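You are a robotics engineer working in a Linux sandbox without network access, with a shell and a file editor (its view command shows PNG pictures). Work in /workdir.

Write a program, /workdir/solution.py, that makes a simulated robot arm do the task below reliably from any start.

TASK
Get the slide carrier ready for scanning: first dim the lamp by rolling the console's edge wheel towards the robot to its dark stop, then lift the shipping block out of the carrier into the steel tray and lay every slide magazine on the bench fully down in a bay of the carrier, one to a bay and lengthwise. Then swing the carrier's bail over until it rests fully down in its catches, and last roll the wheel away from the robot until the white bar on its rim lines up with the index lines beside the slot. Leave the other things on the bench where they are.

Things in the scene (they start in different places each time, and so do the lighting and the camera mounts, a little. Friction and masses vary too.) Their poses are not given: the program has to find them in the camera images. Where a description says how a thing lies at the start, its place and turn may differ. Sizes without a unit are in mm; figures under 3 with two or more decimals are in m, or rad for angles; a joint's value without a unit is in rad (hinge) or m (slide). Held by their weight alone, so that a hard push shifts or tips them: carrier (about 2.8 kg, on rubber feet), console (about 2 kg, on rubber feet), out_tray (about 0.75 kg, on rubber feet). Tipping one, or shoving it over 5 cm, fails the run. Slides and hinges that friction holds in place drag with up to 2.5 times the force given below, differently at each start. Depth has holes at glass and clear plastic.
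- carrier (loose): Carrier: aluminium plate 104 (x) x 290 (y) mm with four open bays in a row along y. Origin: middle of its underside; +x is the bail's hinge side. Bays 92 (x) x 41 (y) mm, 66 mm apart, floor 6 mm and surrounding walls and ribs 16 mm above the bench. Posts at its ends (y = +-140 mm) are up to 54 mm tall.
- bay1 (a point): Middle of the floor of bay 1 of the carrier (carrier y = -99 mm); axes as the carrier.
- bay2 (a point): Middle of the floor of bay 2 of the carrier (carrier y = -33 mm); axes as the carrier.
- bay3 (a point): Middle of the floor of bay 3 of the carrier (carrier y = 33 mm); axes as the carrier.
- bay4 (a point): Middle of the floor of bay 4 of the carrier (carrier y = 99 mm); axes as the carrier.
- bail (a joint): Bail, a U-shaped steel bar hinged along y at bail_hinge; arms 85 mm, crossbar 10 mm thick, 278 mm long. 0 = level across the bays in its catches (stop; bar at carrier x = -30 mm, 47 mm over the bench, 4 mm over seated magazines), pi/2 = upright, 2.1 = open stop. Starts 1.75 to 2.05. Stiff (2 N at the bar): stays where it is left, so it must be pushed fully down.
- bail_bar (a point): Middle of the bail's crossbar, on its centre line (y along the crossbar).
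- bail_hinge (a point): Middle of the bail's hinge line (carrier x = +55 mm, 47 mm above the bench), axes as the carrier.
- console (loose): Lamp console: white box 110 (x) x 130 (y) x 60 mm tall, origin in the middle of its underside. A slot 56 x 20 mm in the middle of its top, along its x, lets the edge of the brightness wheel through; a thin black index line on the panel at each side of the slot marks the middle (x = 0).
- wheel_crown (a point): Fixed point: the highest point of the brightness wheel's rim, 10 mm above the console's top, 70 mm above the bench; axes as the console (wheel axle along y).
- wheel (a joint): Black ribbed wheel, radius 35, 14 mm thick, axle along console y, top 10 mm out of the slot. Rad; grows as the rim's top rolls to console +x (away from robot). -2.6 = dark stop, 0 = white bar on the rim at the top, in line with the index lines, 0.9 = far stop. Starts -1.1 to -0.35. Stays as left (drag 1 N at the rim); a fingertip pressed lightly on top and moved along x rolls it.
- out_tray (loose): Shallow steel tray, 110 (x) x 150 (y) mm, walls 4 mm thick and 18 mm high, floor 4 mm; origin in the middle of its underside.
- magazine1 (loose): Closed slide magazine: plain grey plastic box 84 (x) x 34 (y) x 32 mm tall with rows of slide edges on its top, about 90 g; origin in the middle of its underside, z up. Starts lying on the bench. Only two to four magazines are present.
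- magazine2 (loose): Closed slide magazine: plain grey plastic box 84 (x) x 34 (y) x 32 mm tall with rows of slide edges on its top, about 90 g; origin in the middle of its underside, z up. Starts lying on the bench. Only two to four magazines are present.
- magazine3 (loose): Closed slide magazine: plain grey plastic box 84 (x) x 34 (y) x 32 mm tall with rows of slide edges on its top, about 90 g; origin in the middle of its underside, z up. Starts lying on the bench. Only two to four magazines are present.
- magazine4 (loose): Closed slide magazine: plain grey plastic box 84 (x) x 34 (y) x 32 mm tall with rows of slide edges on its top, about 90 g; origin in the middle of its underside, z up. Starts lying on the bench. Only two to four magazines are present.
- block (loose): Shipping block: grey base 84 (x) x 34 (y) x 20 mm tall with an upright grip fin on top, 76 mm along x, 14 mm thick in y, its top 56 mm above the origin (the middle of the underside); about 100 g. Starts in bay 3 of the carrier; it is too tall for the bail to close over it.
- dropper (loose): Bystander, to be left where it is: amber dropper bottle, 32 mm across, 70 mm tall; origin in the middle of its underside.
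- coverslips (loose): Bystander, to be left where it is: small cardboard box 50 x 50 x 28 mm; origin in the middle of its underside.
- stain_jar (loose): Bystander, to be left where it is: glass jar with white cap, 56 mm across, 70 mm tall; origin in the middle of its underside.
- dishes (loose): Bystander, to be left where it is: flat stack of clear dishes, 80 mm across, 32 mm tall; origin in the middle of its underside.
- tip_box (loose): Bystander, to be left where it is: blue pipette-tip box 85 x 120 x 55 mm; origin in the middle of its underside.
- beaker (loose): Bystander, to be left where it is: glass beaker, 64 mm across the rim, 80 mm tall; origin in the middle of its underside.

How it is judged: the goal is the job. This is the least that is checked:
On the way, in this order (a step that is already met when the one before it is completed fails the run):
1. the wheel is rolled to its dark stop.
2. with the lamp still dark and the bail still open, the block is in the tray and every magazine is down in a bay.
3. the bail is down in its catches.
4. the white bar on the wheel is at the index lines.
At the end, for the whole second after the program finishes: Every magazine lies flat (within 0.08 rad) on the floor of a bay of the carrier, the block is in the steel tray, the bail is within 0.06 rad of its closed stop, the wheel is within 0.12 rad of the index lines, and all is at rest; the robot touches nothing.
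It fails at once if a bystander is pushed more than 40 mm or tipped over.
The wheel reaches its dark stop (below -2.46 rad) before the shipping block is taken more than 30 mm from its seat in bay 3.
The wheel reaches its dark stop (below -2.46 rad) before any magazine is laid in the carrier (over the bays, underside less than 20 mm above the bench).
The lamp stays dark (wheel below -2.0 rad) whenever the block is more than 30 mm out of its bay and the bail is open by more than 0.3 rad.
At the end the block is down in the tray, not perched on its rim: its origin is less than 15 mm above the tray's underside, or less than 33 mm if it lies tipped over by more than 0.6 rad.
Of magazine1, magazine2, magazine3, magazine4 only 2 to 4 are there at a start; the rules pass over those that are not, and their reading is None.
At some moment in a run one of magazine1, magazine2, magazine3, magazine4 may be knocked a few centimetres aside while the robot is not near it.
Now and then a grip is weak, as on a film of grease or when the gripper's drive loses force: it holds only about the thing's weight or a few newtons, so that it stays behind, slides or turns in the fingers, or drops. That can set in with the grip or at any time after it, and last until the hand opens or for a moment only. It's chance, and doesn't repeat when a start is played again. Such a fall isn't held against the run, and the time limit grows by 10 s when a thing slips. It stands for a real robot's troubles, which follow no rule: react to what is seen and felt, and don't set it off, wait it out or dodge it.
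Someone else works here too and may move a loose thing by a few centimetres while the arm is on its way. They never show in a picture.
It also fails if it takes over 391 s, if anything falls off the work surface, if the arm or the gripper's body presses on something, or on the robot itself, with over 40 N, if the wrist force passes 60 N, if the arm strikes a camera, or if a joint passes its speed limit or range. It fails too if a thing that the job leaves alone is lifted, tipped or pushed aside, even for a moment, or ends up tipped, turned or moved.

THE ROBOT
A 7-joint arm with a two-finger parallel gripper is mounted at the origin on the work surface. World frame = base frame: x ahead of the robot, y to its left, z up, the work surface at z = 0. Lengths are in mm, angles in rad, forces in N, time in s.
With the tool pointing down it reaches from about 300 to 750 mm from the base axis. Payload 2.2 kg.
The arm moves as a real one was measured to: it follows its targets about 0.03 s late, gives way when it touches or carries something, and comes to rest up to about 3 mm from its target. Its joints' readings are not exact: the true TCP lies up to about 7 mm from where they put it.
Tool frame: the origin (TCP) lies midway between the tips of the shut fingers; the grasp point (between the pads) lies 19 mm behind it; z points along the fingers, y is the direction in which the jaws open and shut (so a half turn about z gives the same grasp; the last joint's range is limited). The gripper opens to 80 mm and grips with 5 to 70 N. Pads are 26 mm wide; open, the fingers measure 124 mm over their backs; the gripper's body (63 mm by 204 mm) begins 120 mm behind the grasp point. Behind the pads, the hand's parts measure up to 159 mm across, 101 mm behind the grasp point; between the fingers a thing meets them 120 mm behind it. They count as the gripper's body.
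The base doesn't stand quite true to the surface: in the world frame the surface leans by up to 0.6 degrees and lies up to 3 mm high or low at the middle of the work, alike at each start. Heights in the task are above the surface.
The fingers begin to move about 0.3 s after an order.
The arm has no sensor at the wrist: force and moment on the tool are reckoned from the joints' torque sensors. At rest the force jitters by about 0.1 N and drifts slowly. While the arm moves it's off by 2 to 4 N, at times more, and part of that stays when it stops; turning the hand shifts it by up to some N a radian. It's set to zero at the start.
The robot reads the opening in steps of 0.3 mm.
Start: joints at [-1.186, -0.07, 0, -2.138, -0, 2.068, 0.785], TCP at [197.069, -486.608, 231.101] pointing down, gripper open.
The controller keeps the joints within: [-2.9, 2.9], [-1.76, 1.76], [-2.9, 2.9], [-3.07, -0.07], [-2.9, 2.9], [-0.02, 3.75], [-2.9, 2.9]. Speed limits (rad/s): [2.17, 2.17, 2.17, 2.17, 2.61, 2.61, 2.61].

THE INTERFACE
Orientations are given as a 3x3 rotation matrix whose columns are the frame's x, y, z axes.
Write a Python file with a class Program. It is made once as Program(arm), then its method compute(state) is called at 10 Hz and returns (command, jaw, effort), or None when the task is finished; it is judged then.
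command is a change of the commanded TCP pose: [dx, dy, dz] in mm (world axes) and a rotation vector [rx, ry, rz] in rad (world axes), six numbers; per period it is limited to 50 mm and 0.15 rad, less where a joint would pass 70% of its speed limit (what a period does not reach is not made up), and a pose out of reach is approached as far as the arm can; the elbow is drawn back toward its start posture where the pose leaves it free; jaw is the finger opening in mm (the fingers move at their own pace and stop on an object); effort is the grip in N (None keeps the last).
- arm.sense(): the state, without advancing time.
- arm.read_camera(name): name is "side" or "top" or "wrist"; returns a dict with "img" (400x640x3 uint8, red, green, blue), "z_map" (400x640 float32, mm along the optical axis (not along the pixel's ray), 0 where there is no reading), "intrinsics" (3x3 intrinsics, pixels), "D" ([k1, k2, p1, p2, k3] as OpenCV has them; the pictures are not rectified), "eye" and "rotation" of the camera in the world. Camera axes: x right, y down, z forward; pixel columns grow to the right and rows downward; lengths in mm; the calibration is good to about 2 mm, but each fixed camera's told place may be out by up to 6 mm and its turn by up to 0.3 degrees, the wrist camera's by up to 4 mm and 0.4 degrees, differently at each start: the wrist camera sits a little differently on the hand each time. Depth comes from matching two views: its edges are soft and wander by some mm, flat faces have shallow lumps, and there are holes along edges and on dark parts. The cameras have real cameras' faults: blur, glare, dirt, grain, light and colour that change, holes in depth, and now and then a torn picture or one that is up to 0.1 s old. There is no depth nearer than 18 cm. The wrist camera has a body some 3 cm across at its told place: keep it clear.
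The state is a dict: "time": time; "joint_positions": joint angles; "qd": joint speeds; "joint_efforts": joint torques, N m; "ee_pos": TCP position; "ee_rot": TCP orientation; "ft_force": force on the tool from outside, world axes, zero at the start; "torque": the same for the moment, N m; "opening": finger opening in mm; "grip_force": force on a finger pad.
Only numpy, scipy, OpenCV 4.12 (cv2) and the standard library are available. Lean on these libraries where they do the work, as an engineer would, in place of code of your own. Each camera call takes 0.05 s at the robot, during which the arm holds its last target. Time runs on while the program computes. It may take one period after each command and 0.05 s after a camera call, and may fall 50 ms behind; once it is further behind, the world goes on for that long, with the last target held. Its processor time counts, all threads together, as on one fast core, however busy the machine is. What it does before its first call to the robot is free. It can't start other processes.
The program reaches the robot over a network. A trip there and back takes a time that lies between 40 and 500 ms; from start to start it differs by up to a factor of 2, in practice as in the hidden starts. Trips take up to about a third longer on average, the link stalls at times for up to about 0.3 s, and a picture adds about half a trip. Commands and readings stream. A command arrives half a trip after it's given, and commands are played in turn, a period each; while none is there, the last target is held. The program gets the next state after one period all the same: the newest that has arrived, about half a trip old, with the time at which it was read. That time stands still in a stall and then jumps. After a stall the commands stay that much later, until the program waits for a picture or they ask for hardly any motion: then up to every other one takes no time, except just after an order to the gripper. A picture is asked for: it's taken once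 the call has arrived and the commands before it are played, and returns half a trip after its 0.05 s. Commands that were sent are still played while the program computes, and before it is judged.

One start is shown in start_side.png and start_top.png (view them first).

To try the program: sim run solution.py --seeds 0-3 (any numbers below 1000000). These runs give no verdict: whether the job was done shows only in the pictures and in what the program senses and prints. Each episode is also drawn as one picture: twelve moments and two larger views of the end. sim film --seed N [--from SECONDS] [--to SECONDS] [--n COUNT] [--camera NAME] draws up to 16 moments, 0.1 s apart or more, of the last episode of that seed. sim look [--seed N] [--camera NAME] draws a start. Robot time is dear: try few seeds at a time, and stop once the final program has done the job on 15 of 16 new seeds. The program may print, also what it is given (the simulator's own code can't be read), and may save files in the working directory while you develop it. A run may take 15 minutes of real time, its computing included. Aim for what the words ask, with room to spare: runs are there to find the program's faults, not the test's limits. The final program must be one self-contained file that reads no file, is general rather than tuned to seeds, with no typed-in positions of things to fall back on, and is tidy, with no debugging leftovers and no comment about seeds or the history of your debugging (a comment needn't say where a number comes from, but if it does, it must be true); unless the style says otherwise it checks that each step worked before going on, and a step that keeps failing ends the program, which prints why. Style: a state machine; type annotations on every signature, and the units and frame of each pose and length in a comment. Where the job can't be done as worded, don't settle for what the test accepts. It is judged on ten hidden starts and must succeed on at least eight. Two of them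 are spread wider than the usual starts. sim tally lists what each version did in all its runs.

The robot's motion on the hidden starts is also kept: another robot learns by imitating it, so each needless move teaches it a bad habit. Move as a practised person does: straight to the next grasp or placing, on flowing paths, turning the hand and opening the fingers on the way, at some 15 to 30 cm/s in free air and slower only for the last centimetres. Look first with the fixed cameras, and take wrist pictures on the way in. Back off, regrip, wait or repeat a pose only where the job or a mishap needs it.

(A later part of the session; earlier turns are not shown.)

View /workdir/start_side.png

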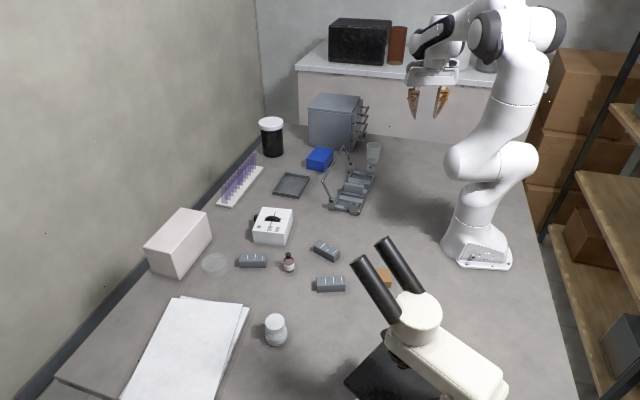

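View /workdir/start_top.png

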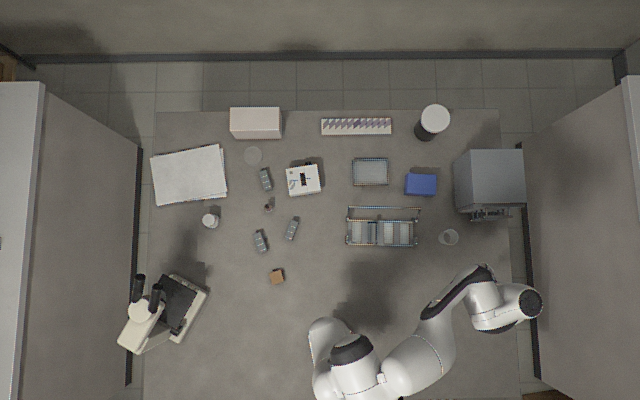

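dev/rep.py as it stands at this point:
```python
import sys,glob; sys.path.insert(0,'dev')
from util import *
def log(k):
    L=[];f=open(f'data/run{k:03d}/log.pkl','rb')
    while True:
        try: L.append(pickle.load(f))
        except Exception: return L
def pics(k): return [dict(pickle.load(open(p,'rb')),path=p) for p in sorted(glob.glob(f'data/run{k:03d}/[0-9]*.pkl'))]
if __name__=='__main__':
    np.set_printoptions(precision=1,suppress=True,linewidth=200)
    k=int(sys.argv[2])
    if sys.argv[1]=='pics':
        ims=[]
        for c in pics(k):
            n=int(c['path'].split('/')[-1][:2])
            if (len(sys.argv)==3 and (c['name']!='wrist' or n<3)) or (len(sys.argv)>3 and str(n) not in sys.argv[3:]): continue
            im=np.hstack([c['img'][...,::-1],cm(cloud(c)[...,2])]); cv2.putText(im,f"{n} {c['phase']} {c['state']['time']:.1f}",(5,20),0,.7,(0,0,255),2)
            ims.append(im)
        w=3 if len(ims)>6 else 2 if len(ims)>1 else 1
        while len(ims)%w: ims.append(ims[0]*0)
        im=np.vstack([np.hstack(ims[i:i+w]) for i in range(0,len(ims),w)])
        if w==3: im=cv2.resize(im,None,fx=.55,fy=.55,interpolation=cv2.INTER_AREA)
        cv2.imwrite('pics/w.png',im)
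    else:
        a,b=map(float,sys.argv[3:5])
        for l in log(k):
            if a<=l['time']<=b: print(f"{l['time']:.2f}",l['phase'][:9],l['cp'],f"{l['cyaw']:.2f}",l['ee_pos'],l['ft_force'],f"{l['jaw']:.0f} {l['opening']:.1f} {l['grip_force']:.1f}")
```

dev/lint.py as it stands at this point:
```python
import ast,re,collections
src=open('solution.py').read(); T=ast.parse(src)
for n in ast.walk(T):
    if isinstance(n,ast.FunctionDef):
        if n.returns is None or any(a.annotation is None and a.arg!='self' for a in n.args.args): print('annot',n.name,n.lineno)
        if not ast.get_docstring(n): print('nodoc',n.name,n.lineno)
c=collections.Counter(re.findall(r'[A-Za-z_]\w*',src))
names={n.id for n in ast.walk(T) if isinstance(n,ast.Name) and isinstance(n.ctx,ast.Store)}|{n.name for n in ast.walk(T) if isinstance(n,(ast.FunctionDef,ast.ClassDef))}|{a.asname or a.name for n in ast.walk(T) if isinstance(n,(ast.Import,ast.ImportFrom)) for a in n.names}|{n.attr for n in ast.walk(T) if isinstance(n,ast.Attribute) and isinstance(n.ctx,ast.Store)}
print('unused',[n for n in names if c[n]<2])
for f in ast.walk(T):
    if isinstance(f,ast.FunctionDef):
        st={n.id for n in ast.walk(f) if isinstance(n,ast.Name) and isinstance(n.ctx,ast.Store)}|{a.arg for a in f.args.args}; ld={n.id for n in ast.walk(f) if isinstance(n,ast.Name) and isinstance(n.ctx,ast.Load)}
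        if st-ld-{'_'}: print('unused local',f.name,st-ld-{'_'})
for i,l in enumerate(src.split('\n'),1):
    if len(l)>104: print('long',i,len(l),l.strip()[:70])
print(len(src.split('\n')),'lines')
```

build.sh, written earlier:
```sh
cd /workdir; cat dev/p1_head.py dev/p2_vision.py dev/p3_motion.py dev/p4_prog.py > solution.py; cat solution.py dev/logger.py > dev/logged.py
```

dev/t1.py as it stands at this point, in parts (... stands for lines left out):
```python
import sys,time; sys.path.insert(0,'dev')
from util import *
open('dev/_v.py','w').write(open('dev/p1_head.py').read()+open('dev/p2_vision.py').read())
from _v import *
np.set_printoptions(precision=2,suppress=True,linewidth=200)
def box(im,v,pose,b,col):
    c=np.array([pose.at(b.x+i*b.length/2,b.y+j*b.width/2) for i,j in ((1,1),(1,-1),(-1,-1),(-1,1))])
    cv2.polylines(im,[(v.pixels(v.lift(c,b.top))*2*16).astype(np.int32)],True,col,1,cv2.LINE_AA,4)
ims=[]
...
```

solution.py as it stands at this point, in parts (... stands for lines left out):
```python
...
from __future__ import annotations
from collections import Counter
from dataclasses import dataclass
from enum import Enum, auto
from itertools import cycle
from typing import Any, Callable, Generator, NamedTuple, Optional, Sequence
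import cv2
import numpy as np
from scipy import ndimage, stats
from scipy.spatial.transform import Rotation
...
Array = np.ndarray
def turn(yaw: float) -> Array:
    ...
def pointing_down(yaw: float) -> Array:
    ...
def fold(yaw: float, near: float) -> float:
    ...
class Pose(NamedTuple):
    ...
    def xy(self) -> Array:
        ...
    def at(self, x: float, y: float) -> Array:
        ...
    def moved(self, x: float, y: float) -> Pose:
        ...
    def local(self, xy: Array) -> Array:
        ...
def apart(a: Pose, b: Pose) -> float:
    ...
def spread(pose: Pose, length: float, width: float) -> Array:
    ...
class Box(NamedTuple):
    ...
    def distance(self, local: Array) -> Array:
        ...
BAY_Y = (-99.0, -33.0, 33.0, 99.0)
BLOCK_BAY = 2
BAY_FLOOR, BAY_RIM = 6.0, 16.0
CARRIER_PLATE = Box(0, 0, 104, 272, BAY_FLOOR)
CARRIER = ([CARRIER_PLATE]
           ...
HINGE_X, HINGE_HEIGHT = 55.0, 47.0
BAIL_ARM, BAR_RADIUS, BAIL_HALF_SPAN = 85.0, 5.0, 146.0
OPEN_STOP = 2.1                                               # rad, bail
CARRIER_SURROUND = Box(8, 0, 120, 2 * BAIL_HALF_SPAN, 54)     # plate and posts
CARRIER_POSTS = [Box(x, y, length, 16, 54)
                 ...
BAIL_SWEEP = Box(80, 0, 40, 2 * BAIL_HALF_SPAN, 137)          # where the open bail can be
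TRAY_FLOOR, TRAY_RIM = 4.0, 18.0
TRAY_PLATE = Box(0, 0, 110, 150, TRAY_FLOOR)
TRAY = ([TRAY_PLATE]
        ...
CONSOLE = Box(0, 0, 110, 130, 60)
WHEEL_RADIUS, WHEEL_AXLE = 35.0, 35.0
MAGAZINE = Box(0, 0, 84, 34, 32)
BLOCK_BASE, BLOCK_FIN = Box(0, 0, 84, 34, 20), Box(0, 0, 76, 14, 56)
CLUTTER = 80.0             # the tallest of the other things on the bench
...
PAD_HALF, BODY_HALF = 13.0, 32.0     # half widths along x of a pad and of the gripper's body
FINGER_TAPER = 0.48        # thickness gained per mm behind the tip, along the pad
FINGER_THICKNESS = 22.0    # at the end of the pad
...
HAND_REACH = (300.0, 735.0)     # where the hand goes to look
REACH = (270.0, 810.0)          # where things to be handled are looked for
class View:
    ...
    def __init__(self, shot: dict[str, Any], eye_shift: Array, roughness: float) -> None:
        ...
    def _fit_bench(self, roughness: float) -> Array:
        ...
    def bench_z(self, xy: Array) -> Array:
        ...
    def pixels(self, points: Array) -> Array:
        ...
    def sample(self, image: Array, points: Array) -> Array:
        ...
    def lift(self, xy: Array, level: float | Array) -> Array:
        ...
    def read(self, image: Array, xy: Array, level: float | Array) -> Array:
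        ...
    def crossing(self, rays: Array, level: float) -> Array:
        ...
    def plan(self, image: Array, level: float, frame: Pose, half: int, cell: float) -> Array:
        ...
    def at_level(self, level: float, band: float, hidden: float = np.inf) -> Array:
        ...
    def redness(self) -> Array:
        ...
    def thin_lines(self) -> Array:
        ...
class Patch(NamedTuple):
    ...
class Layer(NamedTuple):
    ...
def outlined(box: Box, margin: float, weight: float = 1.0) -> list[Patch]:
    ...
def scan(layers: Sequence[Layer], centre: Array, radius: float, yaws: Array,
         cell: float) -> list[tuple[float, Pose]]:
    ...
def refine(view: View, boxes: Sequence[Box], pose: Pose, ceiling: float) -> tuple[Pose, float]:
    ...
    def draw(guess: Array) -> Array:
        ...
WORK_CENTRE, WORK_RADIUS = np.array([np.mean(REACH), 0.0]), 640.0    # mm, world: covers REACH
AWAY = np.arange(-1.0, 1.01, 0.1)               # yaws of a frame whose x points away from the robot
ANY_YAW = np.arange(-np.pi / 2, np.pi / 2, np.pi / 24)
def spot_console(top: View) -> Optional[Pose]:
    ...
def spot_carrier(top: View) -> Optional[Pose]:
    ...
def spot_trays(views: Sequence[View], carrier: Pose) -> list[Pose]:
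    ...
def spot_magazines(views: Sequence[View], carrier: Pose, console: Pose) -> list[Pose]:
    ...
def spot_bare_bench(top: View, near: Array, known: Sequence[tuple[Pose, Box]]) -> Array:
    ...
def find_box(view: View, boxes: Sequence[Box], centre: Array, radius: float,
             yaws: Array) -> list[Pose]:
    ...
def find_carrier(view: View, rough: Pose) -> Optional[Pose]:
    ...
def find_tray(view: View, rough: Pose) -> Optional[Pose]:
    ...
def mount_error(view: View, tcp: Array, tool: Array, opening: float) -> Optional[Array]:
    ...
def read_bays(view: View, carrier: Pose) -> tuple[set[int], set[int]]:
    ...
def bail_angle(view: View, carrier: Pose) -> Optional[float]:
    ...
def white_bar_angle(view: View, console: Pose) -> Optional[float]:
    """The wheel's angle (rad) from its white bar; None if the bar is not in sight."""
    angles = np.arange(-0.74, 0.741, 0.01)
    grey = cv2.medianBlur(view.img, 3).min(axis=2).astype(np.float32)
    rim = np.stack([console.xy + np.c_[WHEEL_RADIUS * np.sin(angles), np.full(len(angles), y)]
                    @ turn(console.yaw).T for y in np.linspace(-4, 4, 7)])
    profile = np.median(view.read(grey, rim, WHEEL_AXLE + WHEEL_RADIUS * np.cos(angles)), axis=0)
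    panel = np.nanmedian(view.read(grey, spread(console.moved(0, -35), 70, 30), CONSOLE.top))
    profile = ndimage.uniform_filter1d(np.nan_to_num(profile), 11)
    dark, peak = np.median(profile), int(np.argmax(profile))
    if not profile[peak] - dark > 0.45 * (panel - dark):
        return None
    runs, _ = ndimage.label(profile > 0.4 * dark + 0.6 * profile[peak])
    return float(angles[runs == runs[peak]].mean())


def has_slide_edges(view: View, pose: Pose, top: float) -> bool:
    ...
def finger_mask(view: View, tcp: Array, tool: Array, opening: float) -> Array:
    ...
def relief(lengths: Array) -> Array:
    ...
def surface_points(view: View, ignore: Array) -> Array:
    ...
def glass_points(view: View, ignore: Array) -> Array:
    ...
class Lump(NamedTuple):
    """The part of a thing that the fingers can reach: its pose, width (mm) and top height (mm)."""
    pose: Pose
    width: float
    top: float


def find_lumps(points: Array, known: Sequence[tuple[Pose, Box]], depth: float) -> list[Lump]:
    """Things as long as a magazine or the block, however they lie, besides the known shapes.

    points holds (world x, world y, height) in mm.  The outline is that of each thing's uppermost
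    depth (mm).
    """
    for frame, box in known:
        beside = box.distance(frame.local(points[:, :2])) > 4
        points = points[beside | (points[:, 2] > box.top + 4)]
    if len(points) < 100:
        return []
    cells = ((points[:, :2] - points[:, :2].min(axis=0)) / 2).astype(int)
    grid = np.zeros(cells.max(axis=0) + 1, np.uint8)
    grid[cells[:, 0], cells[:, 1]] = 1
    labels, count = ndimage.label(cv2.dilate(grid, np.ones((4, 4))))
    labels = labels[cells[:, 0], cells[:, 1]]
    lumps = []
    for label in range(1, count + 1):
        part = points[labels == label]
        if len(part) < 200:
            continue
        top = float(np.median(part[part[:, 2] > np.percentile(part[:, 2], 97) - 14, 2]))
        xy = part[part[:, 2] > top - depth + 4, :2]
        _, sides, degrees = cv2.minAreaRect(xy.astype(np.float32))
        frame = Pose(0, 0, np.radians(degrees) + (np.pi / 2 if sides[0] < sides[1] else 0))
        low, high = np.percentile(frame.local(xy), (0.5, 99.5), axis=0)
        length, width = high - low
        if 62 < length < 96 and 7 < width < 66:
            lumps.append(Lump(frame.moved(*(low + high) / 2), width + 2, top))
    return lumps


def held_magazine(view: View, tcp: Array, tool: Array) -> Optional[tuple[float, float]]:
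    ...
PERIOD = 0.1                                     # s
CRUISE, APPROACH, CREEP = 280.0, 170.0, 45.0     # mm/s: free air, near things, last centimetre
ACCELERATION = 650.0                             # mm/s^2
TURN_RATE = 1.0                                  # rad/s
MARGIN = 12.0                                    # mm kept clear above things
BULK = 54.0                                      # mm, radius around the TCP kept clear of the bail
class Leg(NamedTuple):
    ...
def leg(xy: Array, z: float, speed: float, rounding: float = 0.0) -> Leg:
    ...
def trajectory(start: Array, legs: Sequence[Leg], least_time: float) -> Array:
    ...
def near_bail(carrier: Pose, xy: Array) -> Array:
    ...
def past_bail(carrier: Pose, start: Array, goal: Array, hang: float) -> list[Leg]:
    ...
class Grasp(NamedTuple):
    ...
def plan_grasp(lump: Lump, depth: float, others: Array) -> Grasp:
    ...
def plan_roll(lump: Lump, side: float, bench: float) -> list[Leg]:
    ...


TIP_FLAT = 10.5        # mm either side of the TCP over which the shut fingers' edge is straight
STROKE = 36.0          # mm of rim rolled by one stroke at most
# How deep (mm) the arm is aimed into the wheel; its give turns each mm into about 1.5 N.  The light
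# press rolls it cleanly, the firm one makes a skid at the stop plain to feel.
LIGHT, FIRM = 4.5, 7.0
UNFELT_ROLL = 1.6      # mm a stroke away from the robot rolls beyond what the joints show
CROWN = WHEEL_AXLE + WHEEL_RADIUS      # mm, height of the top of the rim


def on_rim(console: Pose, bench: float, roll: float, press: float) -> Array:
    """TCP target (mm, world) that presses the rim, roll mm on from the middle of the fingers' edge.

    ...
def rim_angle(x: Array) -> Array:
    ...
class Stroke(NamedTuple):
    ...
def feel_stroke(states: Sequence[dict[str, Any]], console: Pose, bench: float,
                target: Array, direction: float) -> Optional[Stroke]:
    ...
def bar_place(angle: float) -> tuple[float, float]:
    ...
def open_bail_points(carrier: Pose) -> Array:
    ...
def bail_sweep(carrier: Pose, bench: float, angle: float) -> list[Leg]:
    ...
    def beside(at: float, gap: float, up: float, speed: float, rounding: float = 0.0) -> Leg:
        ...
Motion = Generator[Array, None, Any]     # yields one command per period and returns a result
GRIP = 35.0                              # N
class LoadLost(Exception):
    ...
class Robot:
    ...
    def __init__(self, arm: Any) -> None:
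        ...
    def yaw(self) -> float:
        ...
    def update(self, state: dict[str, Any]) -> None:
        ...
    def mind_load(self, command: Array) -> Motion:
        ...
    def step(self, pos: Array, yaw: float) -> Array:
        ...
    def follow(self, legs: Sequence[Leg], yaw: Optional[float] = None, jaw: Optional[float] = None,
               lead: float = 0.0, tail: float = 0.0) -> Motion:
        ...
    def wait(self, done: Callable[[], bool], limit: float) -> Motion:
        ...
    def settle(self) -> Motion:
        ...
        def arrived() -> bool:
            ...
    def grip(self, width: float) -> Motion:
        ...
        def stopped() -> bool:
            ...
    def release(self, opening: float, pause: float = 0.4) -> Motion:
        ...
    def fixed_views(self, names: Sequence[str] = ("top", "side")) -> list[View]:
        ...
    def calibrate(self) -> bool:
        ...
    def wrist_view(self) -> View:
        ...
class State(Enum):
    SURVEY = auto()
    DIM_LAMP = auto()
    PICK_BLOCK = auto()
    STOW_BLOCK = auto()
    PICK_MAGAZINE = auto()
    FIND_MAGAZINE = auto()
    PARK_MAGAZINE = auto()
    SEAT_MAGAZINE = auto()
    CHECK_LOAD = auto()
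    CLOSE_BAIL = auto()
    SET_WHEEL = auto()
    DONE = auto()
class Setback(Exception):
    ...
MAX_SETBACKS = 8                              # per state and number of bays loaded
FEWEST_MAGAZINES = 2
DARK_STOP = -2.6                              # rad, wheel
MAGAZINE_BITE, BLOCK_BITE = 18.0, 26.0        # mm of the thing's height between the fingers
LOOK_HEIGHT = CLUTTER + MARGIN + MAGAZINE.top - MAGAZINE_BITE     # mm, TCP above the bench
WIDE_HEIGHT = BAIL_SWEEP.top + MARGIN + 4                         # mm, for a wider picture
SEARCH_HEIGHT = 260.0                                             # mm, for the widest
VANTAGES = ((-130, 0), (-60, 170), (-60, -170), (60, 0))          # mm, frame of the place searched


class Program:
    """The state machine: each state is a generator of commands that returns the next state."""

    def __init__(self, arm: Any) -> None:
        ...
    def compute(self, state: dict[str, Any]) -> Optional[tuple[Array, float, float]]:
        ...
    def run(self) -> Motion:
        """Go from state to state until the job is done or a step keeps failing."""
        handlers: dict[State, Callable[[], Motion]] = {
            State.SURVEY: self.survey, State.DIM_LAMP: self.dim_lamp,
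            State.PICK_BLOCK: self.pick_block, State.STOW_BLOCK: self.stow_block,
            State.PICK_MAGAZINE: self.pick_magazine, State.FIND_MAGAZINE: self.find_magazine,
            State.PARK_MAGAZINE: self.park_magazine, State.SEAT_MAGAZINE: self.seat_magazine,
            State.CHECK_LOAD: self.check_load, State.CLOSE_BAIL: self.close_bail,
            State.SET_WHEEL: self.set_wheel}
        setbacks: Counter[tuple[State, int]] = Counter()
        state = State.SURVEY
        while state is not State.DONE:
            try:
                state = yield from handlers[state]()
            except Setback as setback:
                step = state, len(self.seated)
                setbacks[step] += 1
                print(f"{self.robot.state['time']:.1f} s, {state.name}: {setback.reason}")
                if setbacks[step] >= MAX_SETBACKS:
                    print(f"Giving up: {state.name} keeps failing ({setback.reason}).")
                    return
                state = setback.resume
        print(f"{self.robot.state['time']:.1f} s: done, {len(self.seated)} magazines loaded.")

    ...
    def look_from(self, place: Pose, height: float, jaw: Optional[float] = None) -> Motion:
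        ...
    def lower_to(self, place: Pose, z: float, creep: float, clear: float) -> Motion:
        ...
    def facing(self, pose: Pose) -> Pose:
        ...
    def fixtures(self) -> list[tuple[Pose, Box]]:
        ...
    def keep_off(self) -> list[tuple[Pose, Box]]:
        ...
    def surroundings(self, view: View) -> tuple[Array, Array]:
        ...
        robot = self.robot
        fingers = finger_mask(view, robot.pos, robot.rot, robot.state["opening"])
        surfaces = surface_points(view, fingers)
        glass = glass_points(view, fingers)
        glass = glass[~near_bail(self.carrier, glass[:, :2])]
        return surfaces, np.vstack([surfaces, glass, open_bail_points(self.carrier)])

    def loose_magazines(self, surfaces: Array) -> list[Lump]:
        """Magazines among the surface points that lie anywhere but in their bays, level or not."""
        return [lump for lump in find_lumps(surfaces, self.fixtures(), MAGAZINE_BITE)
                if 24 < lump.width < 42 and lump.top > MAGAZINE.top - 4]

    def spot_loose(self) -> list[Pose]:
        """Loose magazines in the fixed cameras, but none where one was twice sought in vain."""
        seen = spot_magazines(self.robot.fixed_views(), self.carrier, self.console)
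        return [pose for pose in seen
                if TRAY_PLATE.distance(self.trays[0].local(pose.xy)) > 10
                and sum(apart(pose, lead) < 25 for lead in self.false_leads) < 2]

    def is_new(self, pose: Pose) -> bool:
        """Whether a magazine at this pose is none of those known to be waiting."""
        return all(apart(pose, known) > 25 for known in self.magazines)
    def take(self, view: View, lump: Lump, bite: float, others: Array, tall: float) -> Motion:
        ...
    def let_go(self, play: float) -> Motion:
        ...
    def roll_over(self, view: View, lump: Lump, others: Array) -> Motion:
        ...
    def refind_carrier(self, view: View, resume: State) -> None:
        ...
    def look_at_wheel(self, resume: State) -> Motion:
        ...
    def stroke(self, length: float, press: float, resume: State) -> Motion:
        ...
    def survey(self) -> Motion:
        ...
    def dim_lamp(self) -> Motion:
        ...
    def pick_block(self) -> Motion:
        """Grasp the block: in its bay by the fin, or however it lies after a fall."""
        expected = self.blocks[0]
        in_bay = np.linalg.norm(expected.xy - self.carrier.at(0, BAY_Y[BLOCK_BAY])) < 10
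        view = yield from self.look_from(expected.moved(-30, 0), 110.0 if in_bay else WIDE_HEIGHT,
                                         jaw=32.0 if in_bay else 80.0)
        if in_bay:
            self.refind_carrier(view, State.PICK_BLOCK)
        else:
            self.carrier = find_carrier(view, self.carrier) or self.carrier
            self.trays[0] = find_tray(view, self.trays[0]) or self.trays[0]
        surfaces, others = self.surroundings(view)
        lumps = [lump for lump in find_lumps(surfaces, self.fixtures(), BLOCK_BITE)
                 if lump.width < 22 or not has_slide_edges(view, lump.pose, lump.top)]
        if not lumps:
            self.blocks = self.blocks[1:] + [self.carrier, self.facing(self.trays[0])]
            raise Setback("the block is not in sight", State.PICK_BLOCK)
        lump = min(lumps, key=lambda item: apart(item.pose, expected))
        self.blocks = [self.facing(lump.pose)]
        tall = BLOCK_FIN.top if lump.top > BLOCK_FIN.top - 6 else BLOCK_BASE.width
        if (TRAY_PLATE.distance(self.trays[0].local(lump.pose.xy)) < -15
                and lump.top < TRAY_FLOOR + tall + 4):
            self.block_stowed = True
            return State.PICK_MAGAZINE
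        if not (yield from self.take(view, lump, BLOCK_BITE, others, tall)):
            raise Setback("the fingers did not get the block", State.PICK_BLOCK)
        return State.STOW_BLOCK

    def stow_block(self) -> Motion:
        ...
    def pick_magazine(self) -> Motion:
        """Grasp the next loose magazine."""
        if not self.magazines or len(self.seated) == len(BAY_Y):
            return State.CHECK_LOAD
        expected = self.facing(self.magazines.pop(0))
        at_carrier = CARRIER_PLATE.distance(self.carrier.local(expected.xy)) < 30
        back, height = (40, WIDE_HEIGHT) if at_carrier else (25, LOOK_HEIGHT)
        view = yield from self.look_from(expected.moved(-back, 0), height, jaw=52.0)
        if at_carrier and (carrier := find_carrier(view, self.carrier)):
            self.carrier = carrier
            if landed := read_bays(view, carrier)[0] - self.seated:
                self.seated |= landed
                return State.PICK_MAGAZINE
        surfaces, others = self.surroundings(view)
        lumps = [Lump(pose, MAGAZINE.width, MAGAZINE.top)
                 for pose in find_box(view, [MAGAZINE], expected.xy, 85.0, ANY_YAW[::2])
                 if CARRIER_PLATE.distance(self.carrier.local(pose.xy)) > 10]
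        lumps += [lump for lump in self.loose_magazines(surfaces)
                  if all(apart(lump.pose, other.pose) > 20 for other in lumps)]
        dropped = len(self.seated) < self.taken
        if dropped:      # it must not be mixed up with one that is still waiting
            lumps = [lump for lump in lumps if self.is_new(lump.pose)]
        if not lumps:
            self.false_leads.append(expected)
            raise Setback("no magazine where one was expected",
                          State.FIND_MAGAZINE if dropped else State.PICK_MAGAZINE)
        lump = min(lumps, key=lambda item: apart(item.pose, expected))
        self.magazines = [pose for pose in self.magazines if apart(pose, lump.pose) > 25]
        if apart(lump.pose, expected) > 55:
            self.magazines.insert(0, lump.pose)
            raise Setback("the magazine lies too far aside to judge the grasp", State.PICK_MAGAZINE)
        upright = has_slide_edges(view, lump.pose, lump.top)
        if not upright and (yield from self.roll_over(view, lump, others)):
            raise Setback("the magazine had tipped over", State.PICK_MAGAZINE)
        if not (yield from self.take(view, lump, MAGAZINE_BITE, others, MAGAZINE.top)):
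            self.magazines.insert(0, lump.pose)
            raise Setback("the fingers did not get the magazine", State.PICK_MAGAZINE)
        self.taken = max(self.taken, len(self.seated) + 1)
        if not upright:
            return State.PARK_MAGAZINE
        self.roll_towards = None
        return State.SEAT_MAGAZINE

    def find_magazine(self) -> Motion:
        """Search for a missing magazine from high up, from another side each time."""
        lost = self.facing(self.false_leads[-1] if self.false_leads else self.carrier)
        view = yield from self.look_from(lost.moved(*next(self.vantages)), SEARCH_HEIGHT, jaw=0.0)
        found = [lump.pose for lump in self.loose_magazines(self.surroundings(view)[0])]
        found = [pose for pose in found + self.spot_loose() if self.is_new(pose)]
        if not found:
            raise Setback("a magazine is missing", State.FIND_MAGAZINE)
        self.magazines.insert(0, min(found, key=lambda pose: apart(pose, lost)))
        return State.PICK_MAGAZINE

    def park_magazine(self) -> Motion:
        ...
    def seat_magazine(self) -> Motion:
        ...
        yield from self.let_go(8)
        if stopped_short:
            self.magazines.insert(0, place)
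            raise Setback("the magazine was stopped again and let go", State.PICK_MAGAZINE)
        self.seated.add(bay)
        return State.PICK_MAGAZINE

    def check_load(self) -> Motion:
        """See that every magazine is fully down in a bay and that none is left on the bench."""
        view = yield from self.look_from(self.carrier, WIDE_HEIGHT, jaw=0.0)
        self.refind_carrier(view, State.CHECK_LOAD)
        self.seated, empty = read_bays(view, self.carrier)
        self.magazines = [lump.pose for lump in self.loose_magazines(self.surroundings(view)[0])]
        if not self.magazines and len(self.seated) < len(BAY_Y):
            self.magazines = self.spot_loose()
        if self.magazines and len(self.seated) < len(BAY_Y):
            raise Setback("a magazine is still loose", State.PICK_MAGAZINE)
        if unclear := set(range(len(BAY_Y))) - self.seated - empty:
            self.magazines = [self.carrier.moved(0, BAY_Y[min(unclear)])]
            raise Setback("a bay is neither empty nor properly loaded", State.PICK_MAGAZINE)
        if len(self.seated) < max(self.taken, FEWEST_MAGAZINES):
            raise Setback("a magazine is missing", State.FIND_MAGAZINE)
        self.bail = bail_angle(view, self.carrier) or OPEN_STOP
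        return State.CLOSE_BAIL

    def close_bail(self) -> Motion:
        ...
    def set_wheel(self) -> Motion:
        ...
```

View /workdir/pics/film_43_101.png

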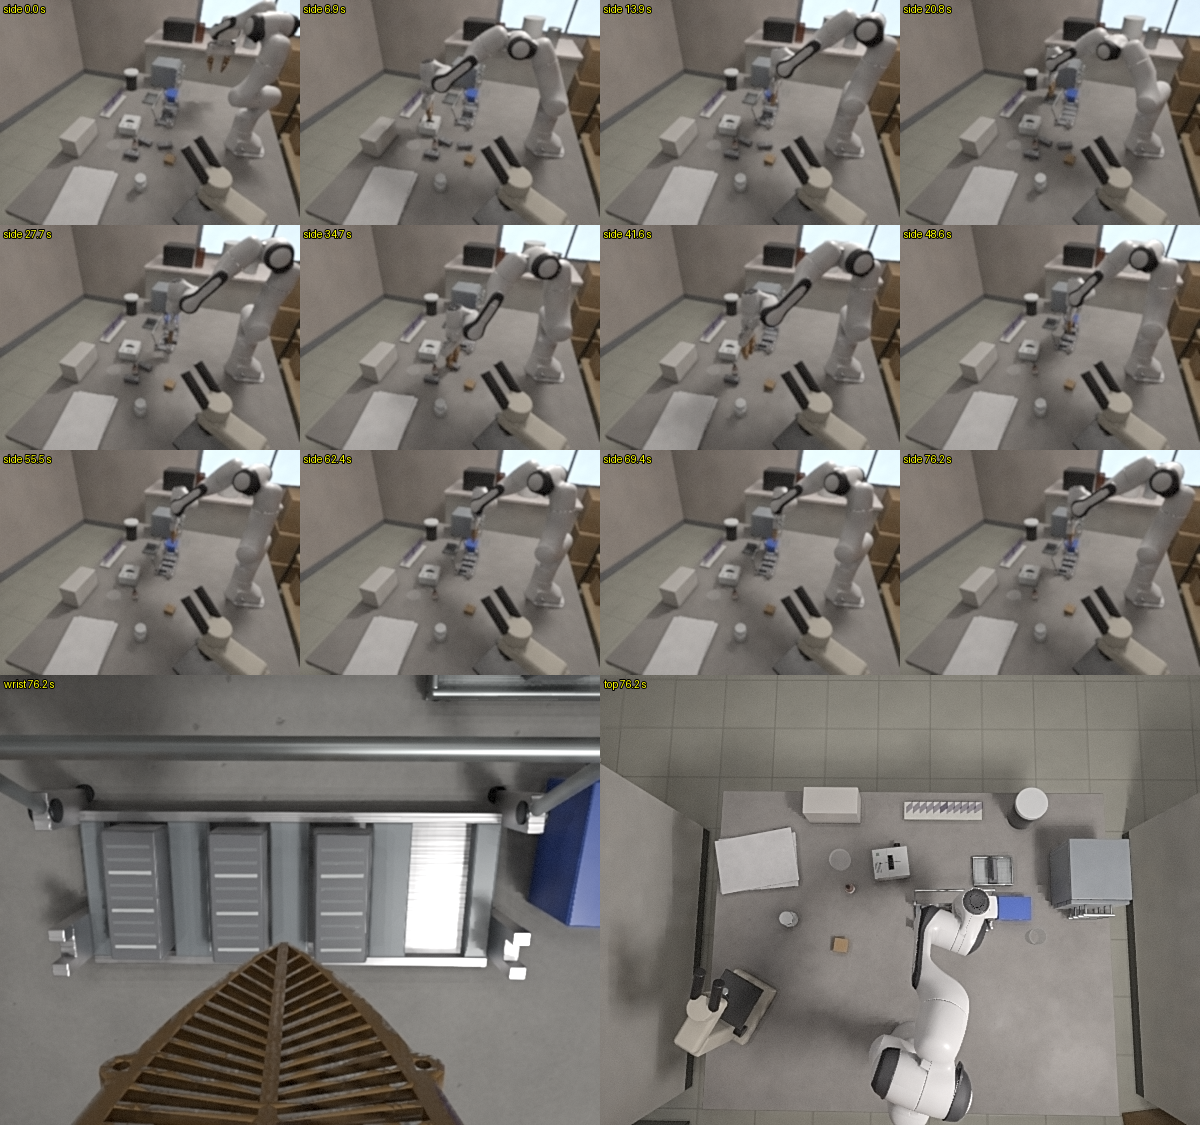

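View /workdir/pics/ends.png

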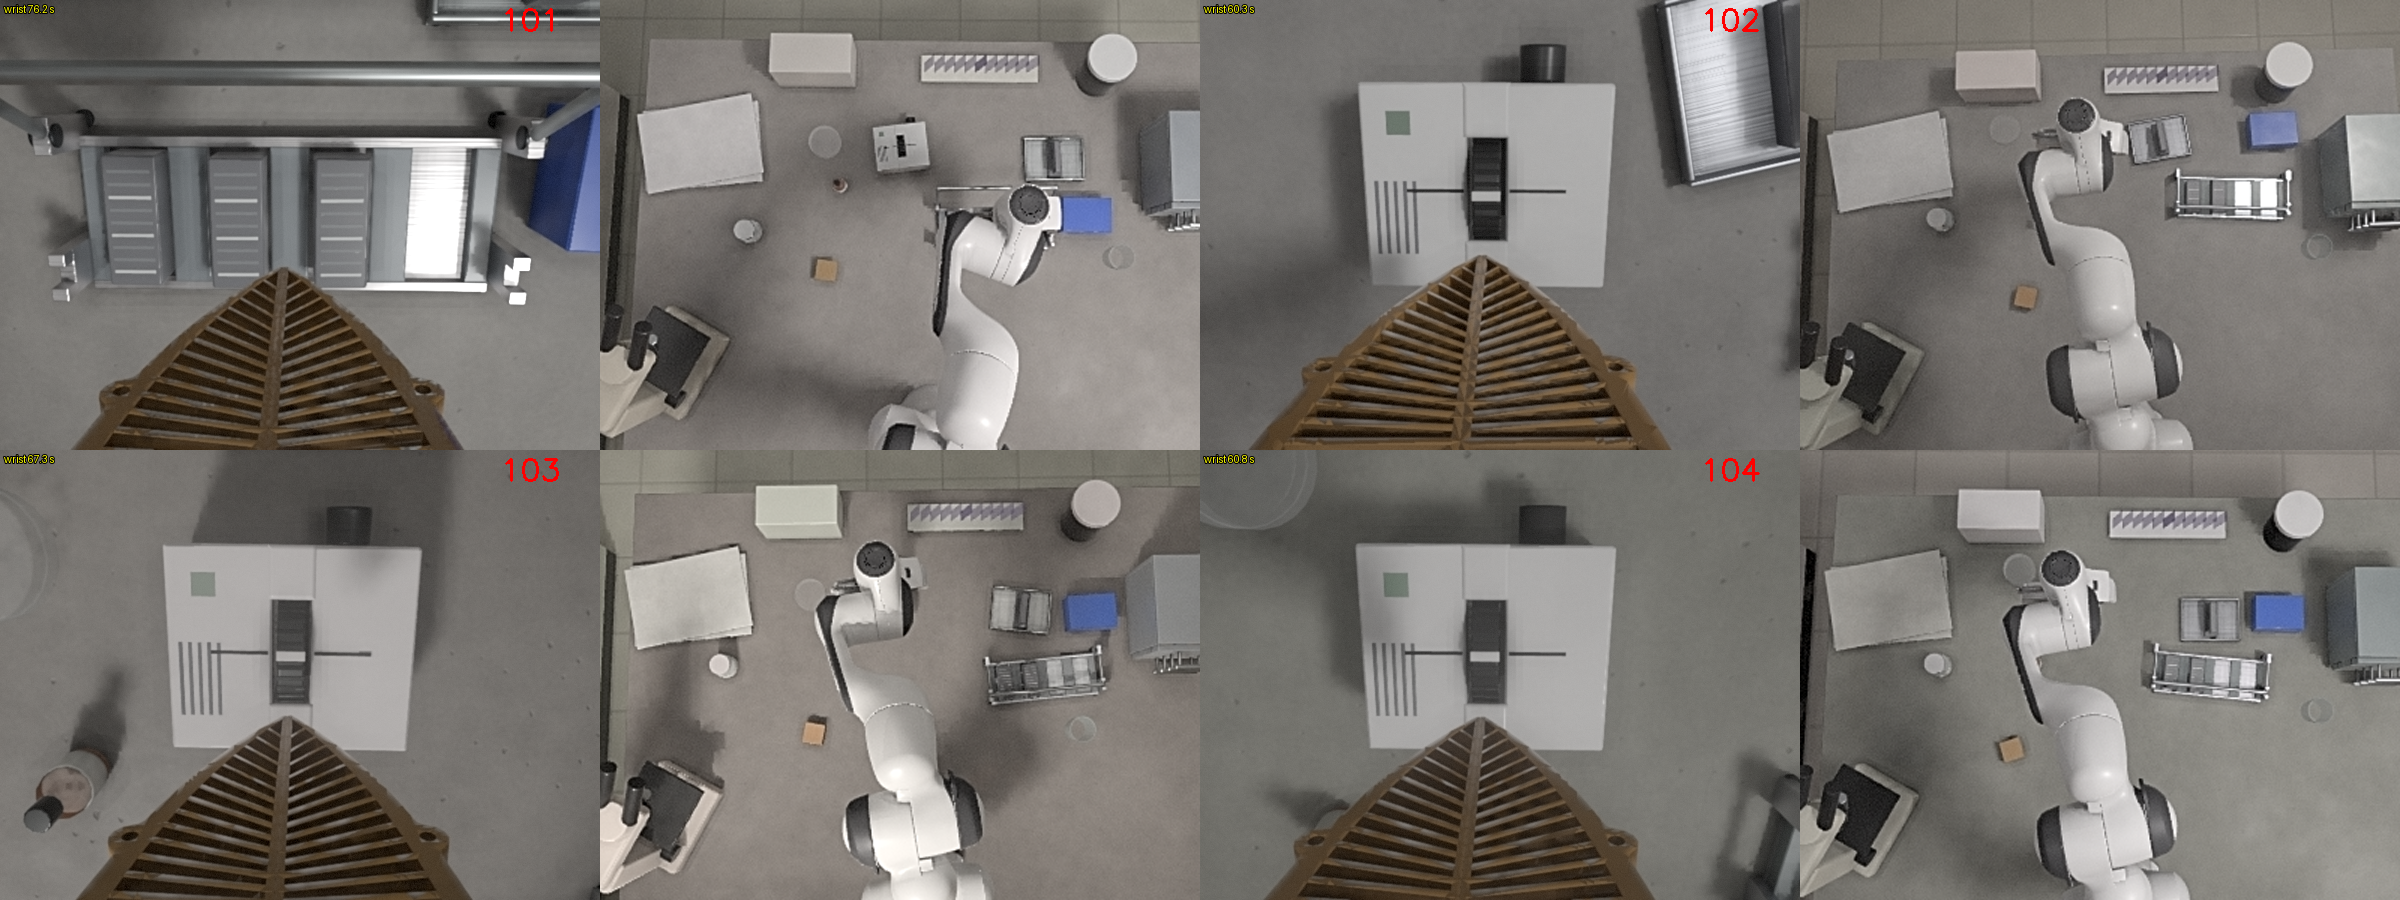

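```bash
cd /workdir && cat > dev/t8.py <<'E'
import sys,time; sys.path.insert(0,'dev'); sys.path.insert(0,'.')
from rep import *
from solution import *
R_=[]
for k in range(0,24):
    P=pics(k); W=[c for c in P if c['name']=='wrist']
    c0=W[0]; s=c0['state']; mp=(c0['eye']-s['ee_pos'])@s['ee_rot']; mt=s['ee_rot'].T@c0['rotation']
    red=[]
    for c in W[1:]:
        R=c['rotation']@mt.T; V=View(c,R@c['me'],2)
        if c['phase']=='pick_magazine':
            red+=[float(np.nanmedian(V.read(V.redness(),spread(p,60,10),32.))) for p in find_box(V,[MAGAZINE],c['eye'][:2],85.,ANY_YAW[::2])[:1]]
        if c['phase']=='pick_block' and not red:
            car=find_carrier(V,Pose(*c['known']['carrier']))
            if car: red+=[float(np.nanmedian(V.read(V.redness(),spread(car.moved(0,33),60,8),56.)))]
    blue=[]
    for c in W[1:]:
        if c['phase']=='stow_block':
            V=View(c,np.zeros(3),2); m=(np.abs(V.height-55)<2)&(c['img'][...,2].astype(int)-c['img'][...,0]>25)
            if m.sum()>1500: blue.append(round(float(np.median(V.redness()[m])),2))
    c=W[-1]; txt=''
    if k==22: c=W[-2]
    if c['phase']=='set_wheel':
        V=View(c,c['rotation']@mt.T@c['me'],2); e=Pose(*c['known']['console']); con=find_box(V,[CONSOLE],e.xy,80.,e.yaw+np.arange(-.4,.41,.08))[0]
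        g=V.img.min(axis=2).astype(np.float32); xs=np.arange(-6,6.01,.1); pos=[]
        for sgn in(-1,1):
            pr=np.array([np.mean(V.read(g,np.array([con.at(x,sgn*y) for y in range(16,34,2)]),60.)) for x in xs]); w=np.maximum(np.median(pr)-pr-.3*(np.median(pr)-pr.min()),0); pos.append(round(float(w@xs/w.sum()),1))
        par=V.pixels(V.lift(con.xy,70.))-V.pixels(V.lift(con.xy,60.))
        txt=f'bar {white_bar_angle(V,con)} lines x {pos} parallax px {par.round(1)}'
    print(k,'red',np.round([min(red),max(red)],2) if red else '', 'blue',blue,txt)
E
python3 dev/t8.py 2>&1 | grep -v Warn
```

```text
0 red [-0.06 -0.05] blue [] bar 0.020000000000000684 lines x [-1.2, -0.7] parallax px [-0.5  3.9]
1 red [-0.04 -0.01] blue [-0.35] bar 0.13000000000000078 lines x [-1.6, -1.1] parallax px [-0.4  4.2]
2 red [-0.04 -0.02] blue [-0.32] bar 0.1400000000000008 lines x [-0.3, -0.2] parallax px [-0.4  4.2]
3 red [-0.04 -0.03] blue [-0.42] bar 0.1550000000000008 lines x [-0.5, -0.2] parallax px [-0.8  4.3]
4 red [-0.04 -0.04] blue [-0.44] bar -0.014999999999999347 lines x [-0.3, -0.3] parallax px [-0.4  3.8]
5 red [-0.06 -0.05] blue [-0.09] bar 0.005000000000000671 lines x [-0.2, -0.1] parallax px [-0.6  4.2]
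6 red [-0.05 -0.04] blue [-0.43] bar 0.0400000000000007 lines x [-0.4, -0.1] parallax px [-0.6  4.1]
7 red [-0.06 -0.05] blue [-0.39] bar -0.004999999999999338 lines x [-0.4, -0.4] parallax px [-0.4  4.3]
8 red  blue [] bar -0.004999999999999338 lines x [-0.7, -0.2] parallax px [-0.6  4.3]
9 red  blue [] bar 0.02500000000000069 lines x [0.0, 0.3] parallax px [-0.4  4.2]
10 red  blue [] bar 0.020000000000000684 lines x [-1.4, -1.2] parallax px [-0.6  4.1]
11 red  blue [] bar 0.030000000000000693 lines x [-0.4, -0.2] parallax px [-0.6  4.2]
12 red [-0.03 -0.01] blue [-0.31] bar -0.009999999999999343 lines x [-1.5, -0.7] parallax px [-0.3  4.1]
13 red [-0.04 -0.03] blue [-0.43] bar 0.010000000000000675 lines x [-0.5, -0.3] parallax px [-0.4  4.2]
14 red [-0.03 -0.02] blue [-0.42] bar -0.05999999999999939 lines x [-0.7, -0.1] parallax px [-0.6  4.2]
15 red [-0.05 -0.05] blue [-0.38] bar -0.024999999999999356 lines x [-0.3, -0.0] parallax px [-0.6  4.2]
16 red [-0.04 -0.03] blue [-0.42, -0.41] 
17 red [-0.04 -0.04] blue [] 
18 red [-0.04 -0.03] blue [-0.42] bar 0.030000000000000693 lines x [-1.4, -1.2] parallax px [-0.7  4.2]
19 red [-0.04 -0.04] blue [] bar -0.004999999999999338 lines x [-0.8, -0.7] parallax px [-0.5  4. ]
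20 red [-0.04 -0.03] blue [-0.43] bar -0.009999999999999343 lines x [-1.4, -1.3] parallax px [-0.7  4.1]
21 red [-0.03 -0.02] blue [-0.32] bar 0.030000000000000693 lines x [-0.3, -0.2] parallax px [-0.4  4.3]
22 red [-0.05 -0.04] blue [-0.44] bar -0.04999999999999938 lines x [-1.5, -1.5] parallax px [-0.4  3.7]
23 red [-0.05 -0.04] blue [-0.38]
```

```bash
cd /workdir && python3 - <<'E'
def sub(path,a,b):
    s=open(path).read(); assert s.count(a)==1,(path,a,s.count(a)); open(path,'w').write(s.replace(a,b))
H,V,M,P=['dev/'+n for n in('p1_head.py','p2_vision.py','p3_motion.py','p4_prog.py')]
sub(V,'''    """The wheel's angle (rad) from its white bar; None if the bar is not in sight."""
    angles = np.arange(-0.74, 0.741, 0.01)
    grey = cv2.medianBlur(view.img, 3).min(axis=2).astype(np.float32)
''','''    """The wheel's angle (rad) from the index lines to its white bar; None if that is not seen."""
    grey = cv2.medianBlur(view.img, 3).min(axis=2).astype(np.float32)
    offsets = np.arange(-3.0, 3.01, 0.2)      # mm, console x
    across = np.array([[console.at(x, y) for x in offsets] for y in (-30, -24, -18, 18, 24, 30)])
    shade = ndimage.gaussian_filter1d(view.read(grey, across, CONSOLE.top).mean(axis=0), 3)
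    console = console.moved(offsets[np.argmin(shade)], 0)
    angles = np.arange(-0.74, 0.741, 0.01)
''')
sub(V,'''def find_lumps(points: Array, known: Sequence[tuple[Pose, Box]], depth: float) -> list[Lump]:
    """Things as long as a magazine or the block, however they lie, besides the known shapes.

    points holds (world x, world y, height) in mm.  The outline is that of each thing's uppermost
    depth (mm).
    """''','''def find_lumps(view: View, points: Array, known: Sequence[tuple[Pose, Box]],
               depth: float) -> list[Lump]:
    """Grey things as long as a magazine or the block, however they lie, besides the known shapes.

    points holds the view's (world x, world y, height) in mm.  The outline is that of each thing's
    uppermost depth (mm); one that the picture's edge cuts off could be of any size and is left out.
    """''')
sub(V,'''    lumps = []
    for label in range''','''    redness = view.redness()
    lumps = []
    for label in range''')
sub(V,'''        if 62 < length < 96 and 7 < width < 66:
            lumps.append(Lump(frame.moved(*(low + high) / 2), width + 2, top))
''','''        pose = frame.moved(*(low + high) / 2)
        in_picture = np.isfinite(view.read(redness, spread(pose, length + 4, width + 4), top)).all()
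        if (62 < length < 96 and 7 < width < 66 and in_picture
                and abs(np.median(view.read(redness, spread(pose, length, width / 2), top))) < 0.15):
            lumps.append(Lump(pose, width + 2, top))
''')
sub(V,"""        if (62 < length < 96 and 7 < width < 66 and in_picture
                and abs(np.median(view.read(redness, spread(pose, length, width / 2), top))) < 0.15):
""","""        tint = np.median(view.read(redness, spread(pose, length, width / 2), top))
        if 62 < length < 96 and 7 < width < 66 and in_picture and abs(tint) < 0.15:
""")
sub(P,'''    def loose_magazines(self, surfaces: Array) -> list[Lump]:
        """Magazines among the surface points that lie anywhere but in their bays, level or not."""
        return [lump for lump in find_lumps(surfaces, self.fixtures(), MAGAZINE_BITE)
                if 24 < lump.width < 42 and lump.top > MAGAZINE.top - 4]

    def spot_loose(self) -> list[Pose]:
        """Loose magazines in the fixed cameras, but none where one was twice sought in vain."""
        seen = spot_magazines(self.robot.fixed_views(), self.carrier, self.console)
        return [pose for pose in seen
''','''    def loose_magazines(self, view: View, surfaces: Array) -> list[Lump]:
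        """Magazines among a view's surfaces that lie anywhere but in their bays, level or not."""
        return [lump for lump in find_lumps(view, surfaces, self.fixtures(), MAGAZINE_BITE)
                if 24 < lump.width < 42 and lump.top > MAGAZINE.top - 4]

    def leads(self, view: View) -> list[Pose]:
        """Loose magazines in a wrist view or the fixed ones, unless twice sought there in vain."""
        seen = [lump.pose for lump in self.loose_magazines(view, self.surroundings(view)[0])]
        seen += [pose for pose in spot_magazines(self.robot.fixed_views(), self.carrier, self.console)
                 if all(apart(pose, other) > 25 for other in seen)]
        return [pose for pose in seen
''')
sub(P,"""        seen += [pose for pose in spot_magazines(self.robot.fixed_views(), self.carrier, self.console)
                 if all(apart(pose, other) > 25 for other in seen)]
""","""        spotted = spot_magazines(self.robot.fixed_views(), self.carrier, self.console)
        seen += [pose for pose in spotted if all(apart(pose, other) > 25 for other in seen)]
""")
sub(P,"find_lumps(surfaces, self.fixtures(), BLOCK_BITE)","find_lumps(view, surfaces, self.fixtures(), BLOCK_BITE)")
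sub(P,"self.loose_magazines(surfaces)\n","self.loose_magazines(view, surfaces)\n")
sub(P,"""        found = [lump.pose for lump in self.loose_magazines(self.surroundings(view)[0])]
        found = [pose for pose in found + self.spot_loose() if self.is_new(pose)]
""","""        found = [pose for pose in self.leads(view) if self.is_new(pose)]
""")
sub(P,"""        self.magazines = [lump.pose for lump in self.loose_magazines(self.surroundings(view)[0])]
        if not self.magazines and len(self.seated) < len(BAY_Y):
            self.magazines = self.spot_loose()
        if self.magazines and len(self.seated) < len(BAY_Y):
""","""        self.magazines = self.leads(view) if len(self.seated) < len(BAY_Y) else []
        if self.magazines:
""")
sub(P,"VANTAGES = ((-130, 0), (-60, 170), (-60, -170), (60, 0))          # mm, frame of the place searched","VANTAGES = ((-85, 0), (-180, 0), (10, 0), (-85, 220), (-85, -220))     # mm, from the place sought")
sub(M,"UNFELT_ROLL = 1.6 ","UNFELT_ROLL = 1.8 ")
E
sh dev/build.sh; python3 dev/lint.py; awk 'length>100{print FNR": "length": "$0}' solution.py
cat > dev/t9.py <<'E'
import sys,time; sys.path.insert(0,'dev'); sys.path.insert(0,'.')
from rep import *
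from solution import *
for k in range(0,24):
    P=pics(k); W=[c for c in P if c['name']=='wrist']
    c0=W[0]; s=c0['state']; mp=(c0['eye']-s['ee_pos'])@s['ee_rot']; mt=s['ee_rot'].T@c0['rotation']; out=[]
    for c in W[1:]:
        R=c['rotation']@mt.T; p=c['eye']-R@mp; V=View(c,R@c['me'],2); K=c['known']
        if c['phase'] in('pick_block','pick_magazine','check_load','find_magazine'):
            g=Program.__new__(Program); g.carrier=Pose(*K['carrier']); g.console=Pose(*K['console']); g.trays=[Pose(*K['trays'][0])]; g.block_stowed=c['phase']!='pick_block'
            car=find_carrier(V,g.carrier); g.carrier=car or g.carrier; g.seated=read_bays(V,car)[0] if car else set()
            S=surface_points(V,finger_mask(V,p,R,c['state']['opening']))
            n=len(find_lumps(V,S,g.fixtures(),BLOCK_BITE)) if c['phase']=='pick_block' else len(g.loose_magazines(V,S))
            out.append({'pick_block':'B','pick_magazine':'m','check_load':'C','find_magazine':'F'}[c['phase']]+str(n))
        if c['phase']=='set_wheel':
            e=Pose(*K['console']); con=find_box(V,[CONSOLE],e.xy,80.,e.yaw+np.arange(-.4,.41,.08))
            a=white_bar_angle(V,con[0]) if con else None; out.append('-' if a is None else f'{a:+.2f}')
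    print(k,' '.join(out))
E
python3 dev/t9.py 2>&1 | grep -v Warn
```

```text
nodoc __init__ 934
nodoc __init__ 1104
nodoc arrived 1013
nodoc stopped 1028
unused ['annotations', 'compute', 'Program']
unused local wait {'self'}
1580 lines
0 B1 m1 m1 m1 m1 C0 - -0.07 +0.05
1 B1 m1 m1 C0 - +0.25 +0.17 +0.17 +0.19 +0.18 +0.19 +0.17 +0.19 +0.18 +0.18 +0.18 +0.18 +0.18 +0.19 +0.17 +0.18 +0.17
2 B1 m1 m1 m1 C0 - +0.26 +0.18 +0.15 +0.18 +0.14 +0.18 +0.14 +0.18 +0.14 +0.17 +0.14 +0.17 +0.14 +0.17 +0.14 +0.17 +0.15
3 B1 m1 m1 m1 m1 C0 - +0.26 +0.16 +0.16 +0.15 +0.16 +0.14 +0.17 +0.14 +0.17 +0.13 +0.16 +0.15 +0.17 +0.15 +0.18 +0.14 +0.17
4 B1 m1 m1 m1 C0 - -0.01
5 B1 m1 m1 m1 m1 C0 - -0.04 +0.01
6 B1 m1 m1 m0 m1 C0 - -0.10 +0.08 +0.04
7 B1 m1 m1 m2 m1 m1 C0 - +0.01
8 - +0.02
9 - +0.02
10 - +0.06
11 - +0.04
12 B1 m0 m0 m1 m1 m1 C0 - +0.02
13 B1 B1 m2 m1 m1 m1 C0 - -0.06 +0.02
14 B1 m1 m1 m1 C0 - -0.05
15 B1 m2 m1 m1 C0 - -0.02
16 B1 B1 m1 m1 m0 m1 m1 m1 m1 m1 m1 m1 m1 m1 m1
17 B1 B1 m1 m1 m1 m1 m1 m1 m1 m1 m1 m1 m1 m0 m0
18 B1 m1 m1 m1 m1 m1 m1 m1 m1 m0 m1 C0 - +0.08
19 B1 B1 m1 m1 m1 m1 m1 m1 m1 m1 m1 C0 - +0.09 +0.02
20 B1 m1 m0 m1 m1 m1 m1 m0 m1 m1 m1 m1 m1 m1 m1 m1 m1 C0 - +0.08 +0.03
21 B1 m1 m1 m1 m1 m1 m1 m1 m1 m1 m1 m1 m1 m1 C0 - +0.04
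22 B1 m1 m1 m1 m1 m1 C0 - -0.00 -
23 B1 m1 F0 m1
```

```bash
cd /workdir && python3 - <<'E'
def sub(path,a,b):
    s=open(path).read(); assert s.count(a)==1,(path,a,s.count(a)); open(path,'w').write(s.replace(a,b))
P='dev/p4_prog.py'
sub(P,"""            self.blocks = self.blocks[1:] + [self.carrier, self.facing(self.trays[0])]
""","""            seat = self.carrier.moved(0, BAY_Y[BLOCK_BAY])
            self.blocks = self.blocks[1:] or [seat, self.carrier, self.facing(self.trays[0])]
""")
sub(P,"expected.moved(-30, 0), 110.0 if in_bay else WIDE_HEIGHT,","expected.moved(-26, 0), 110.0 if in_bay else WIDE_HEIGHT,")
E
sh dev/build.sh; python3 - <<'E'
import sys; sys.path.insert(0,'dev'); sys.path.insert(0,'.')
from rep import *
from solution import *
out=[]
for k in [*range(0,8),*range(12,24)]:
    c=[c for c in pics(k) if c['phase']=='pick_block'][0]; V=View(c,np.zeros(3),2); car=find_carrier(V,Pose(*c['known']['carrier']))
    xs=np.arange(-80,120.); xy=np.array([car.at(x,33) for x in xs]); px=V.pixels(V.lift(xy,56.)); out.append(int(xs[px[:,1]>0].max()-40))
print('mm from fin end to picture edge (at -30):',out)
E
sed -n '/def pick_block/,/def stow_block/p' solution.py
```

```text
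mm from fin end to picture edge (at -30): [18, 31, 36, 19, 29, 27, 28, 21, 34, 28, 26, 39, 19, 24, 19, 24, 19, 36, 29, 21]
    def pick_block(self) -> Motion:
        """Grasp the block: in its bay by the fin, or however it lies after a fall."""
        expected = self.blocks[0]
        in_bay = np.linalg.norm(expected.xy - self.carrier.at(0, BAY_Y[BLOCK_BAY])) < 10
        view = yield from self.look_from(expected.moved(-26, 0), 110.0 if in_bay else WIDE_HEIGHT,
                                         jaw=32.0 if in_bay else 80.0)
        if in_bay:
            self.refind_carrier(view, State.PICK_BLOCK)
        else:
            self.carrier = find_carrier(view, self.carrier) or self.carrier
            self.trays[0] = find_tray(view, self.trays[0]) or self.trays[0]
        surfaces, others = self.surroundings(view)
        lumps = [lump for lump in find_lumps(view, surfaces, self.fixtures(), BLOCK_BITE)
                 if lump.width < 22 or not has_slide_edges(view, lump.pose, lump.top)]
        if not lumps:
            seat = self.carrier.moved(0, BAY_Y[BLOCK_BAY])
            self.blocks = self.blocks[1:] or [seat, self.carrier, self.facing(self.trays[0])]
            raise Setback("the block is not in sight", State.PICK_BLOCK)
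        lump = min(lumps, key=lambda item: apart(item.pose, expected))
        self.blocks = [self.facing(lump.pose)]
        tall = BLOCK_FIN.top if lump.top > BLOCK_FIN.top - 6 else BLOCK_BASE.width
        if (TRAY_PLATE.distance(self.trays[0].local(lump.pose.xy)) < -15
                and lump.top < TRAY_FLOOR + tall + 4):
            self.block_stowed = True
            return State.PICK_MAGAZINE
        if not (yield from self.take(view, lump, BLOCK_BITE, others, tall)):
            raise Setback("the fingers did not get the block", State.PICK_BLOCK)
        return State.STOW_BLOCK

    def stow_block(self) -> Motion:
```

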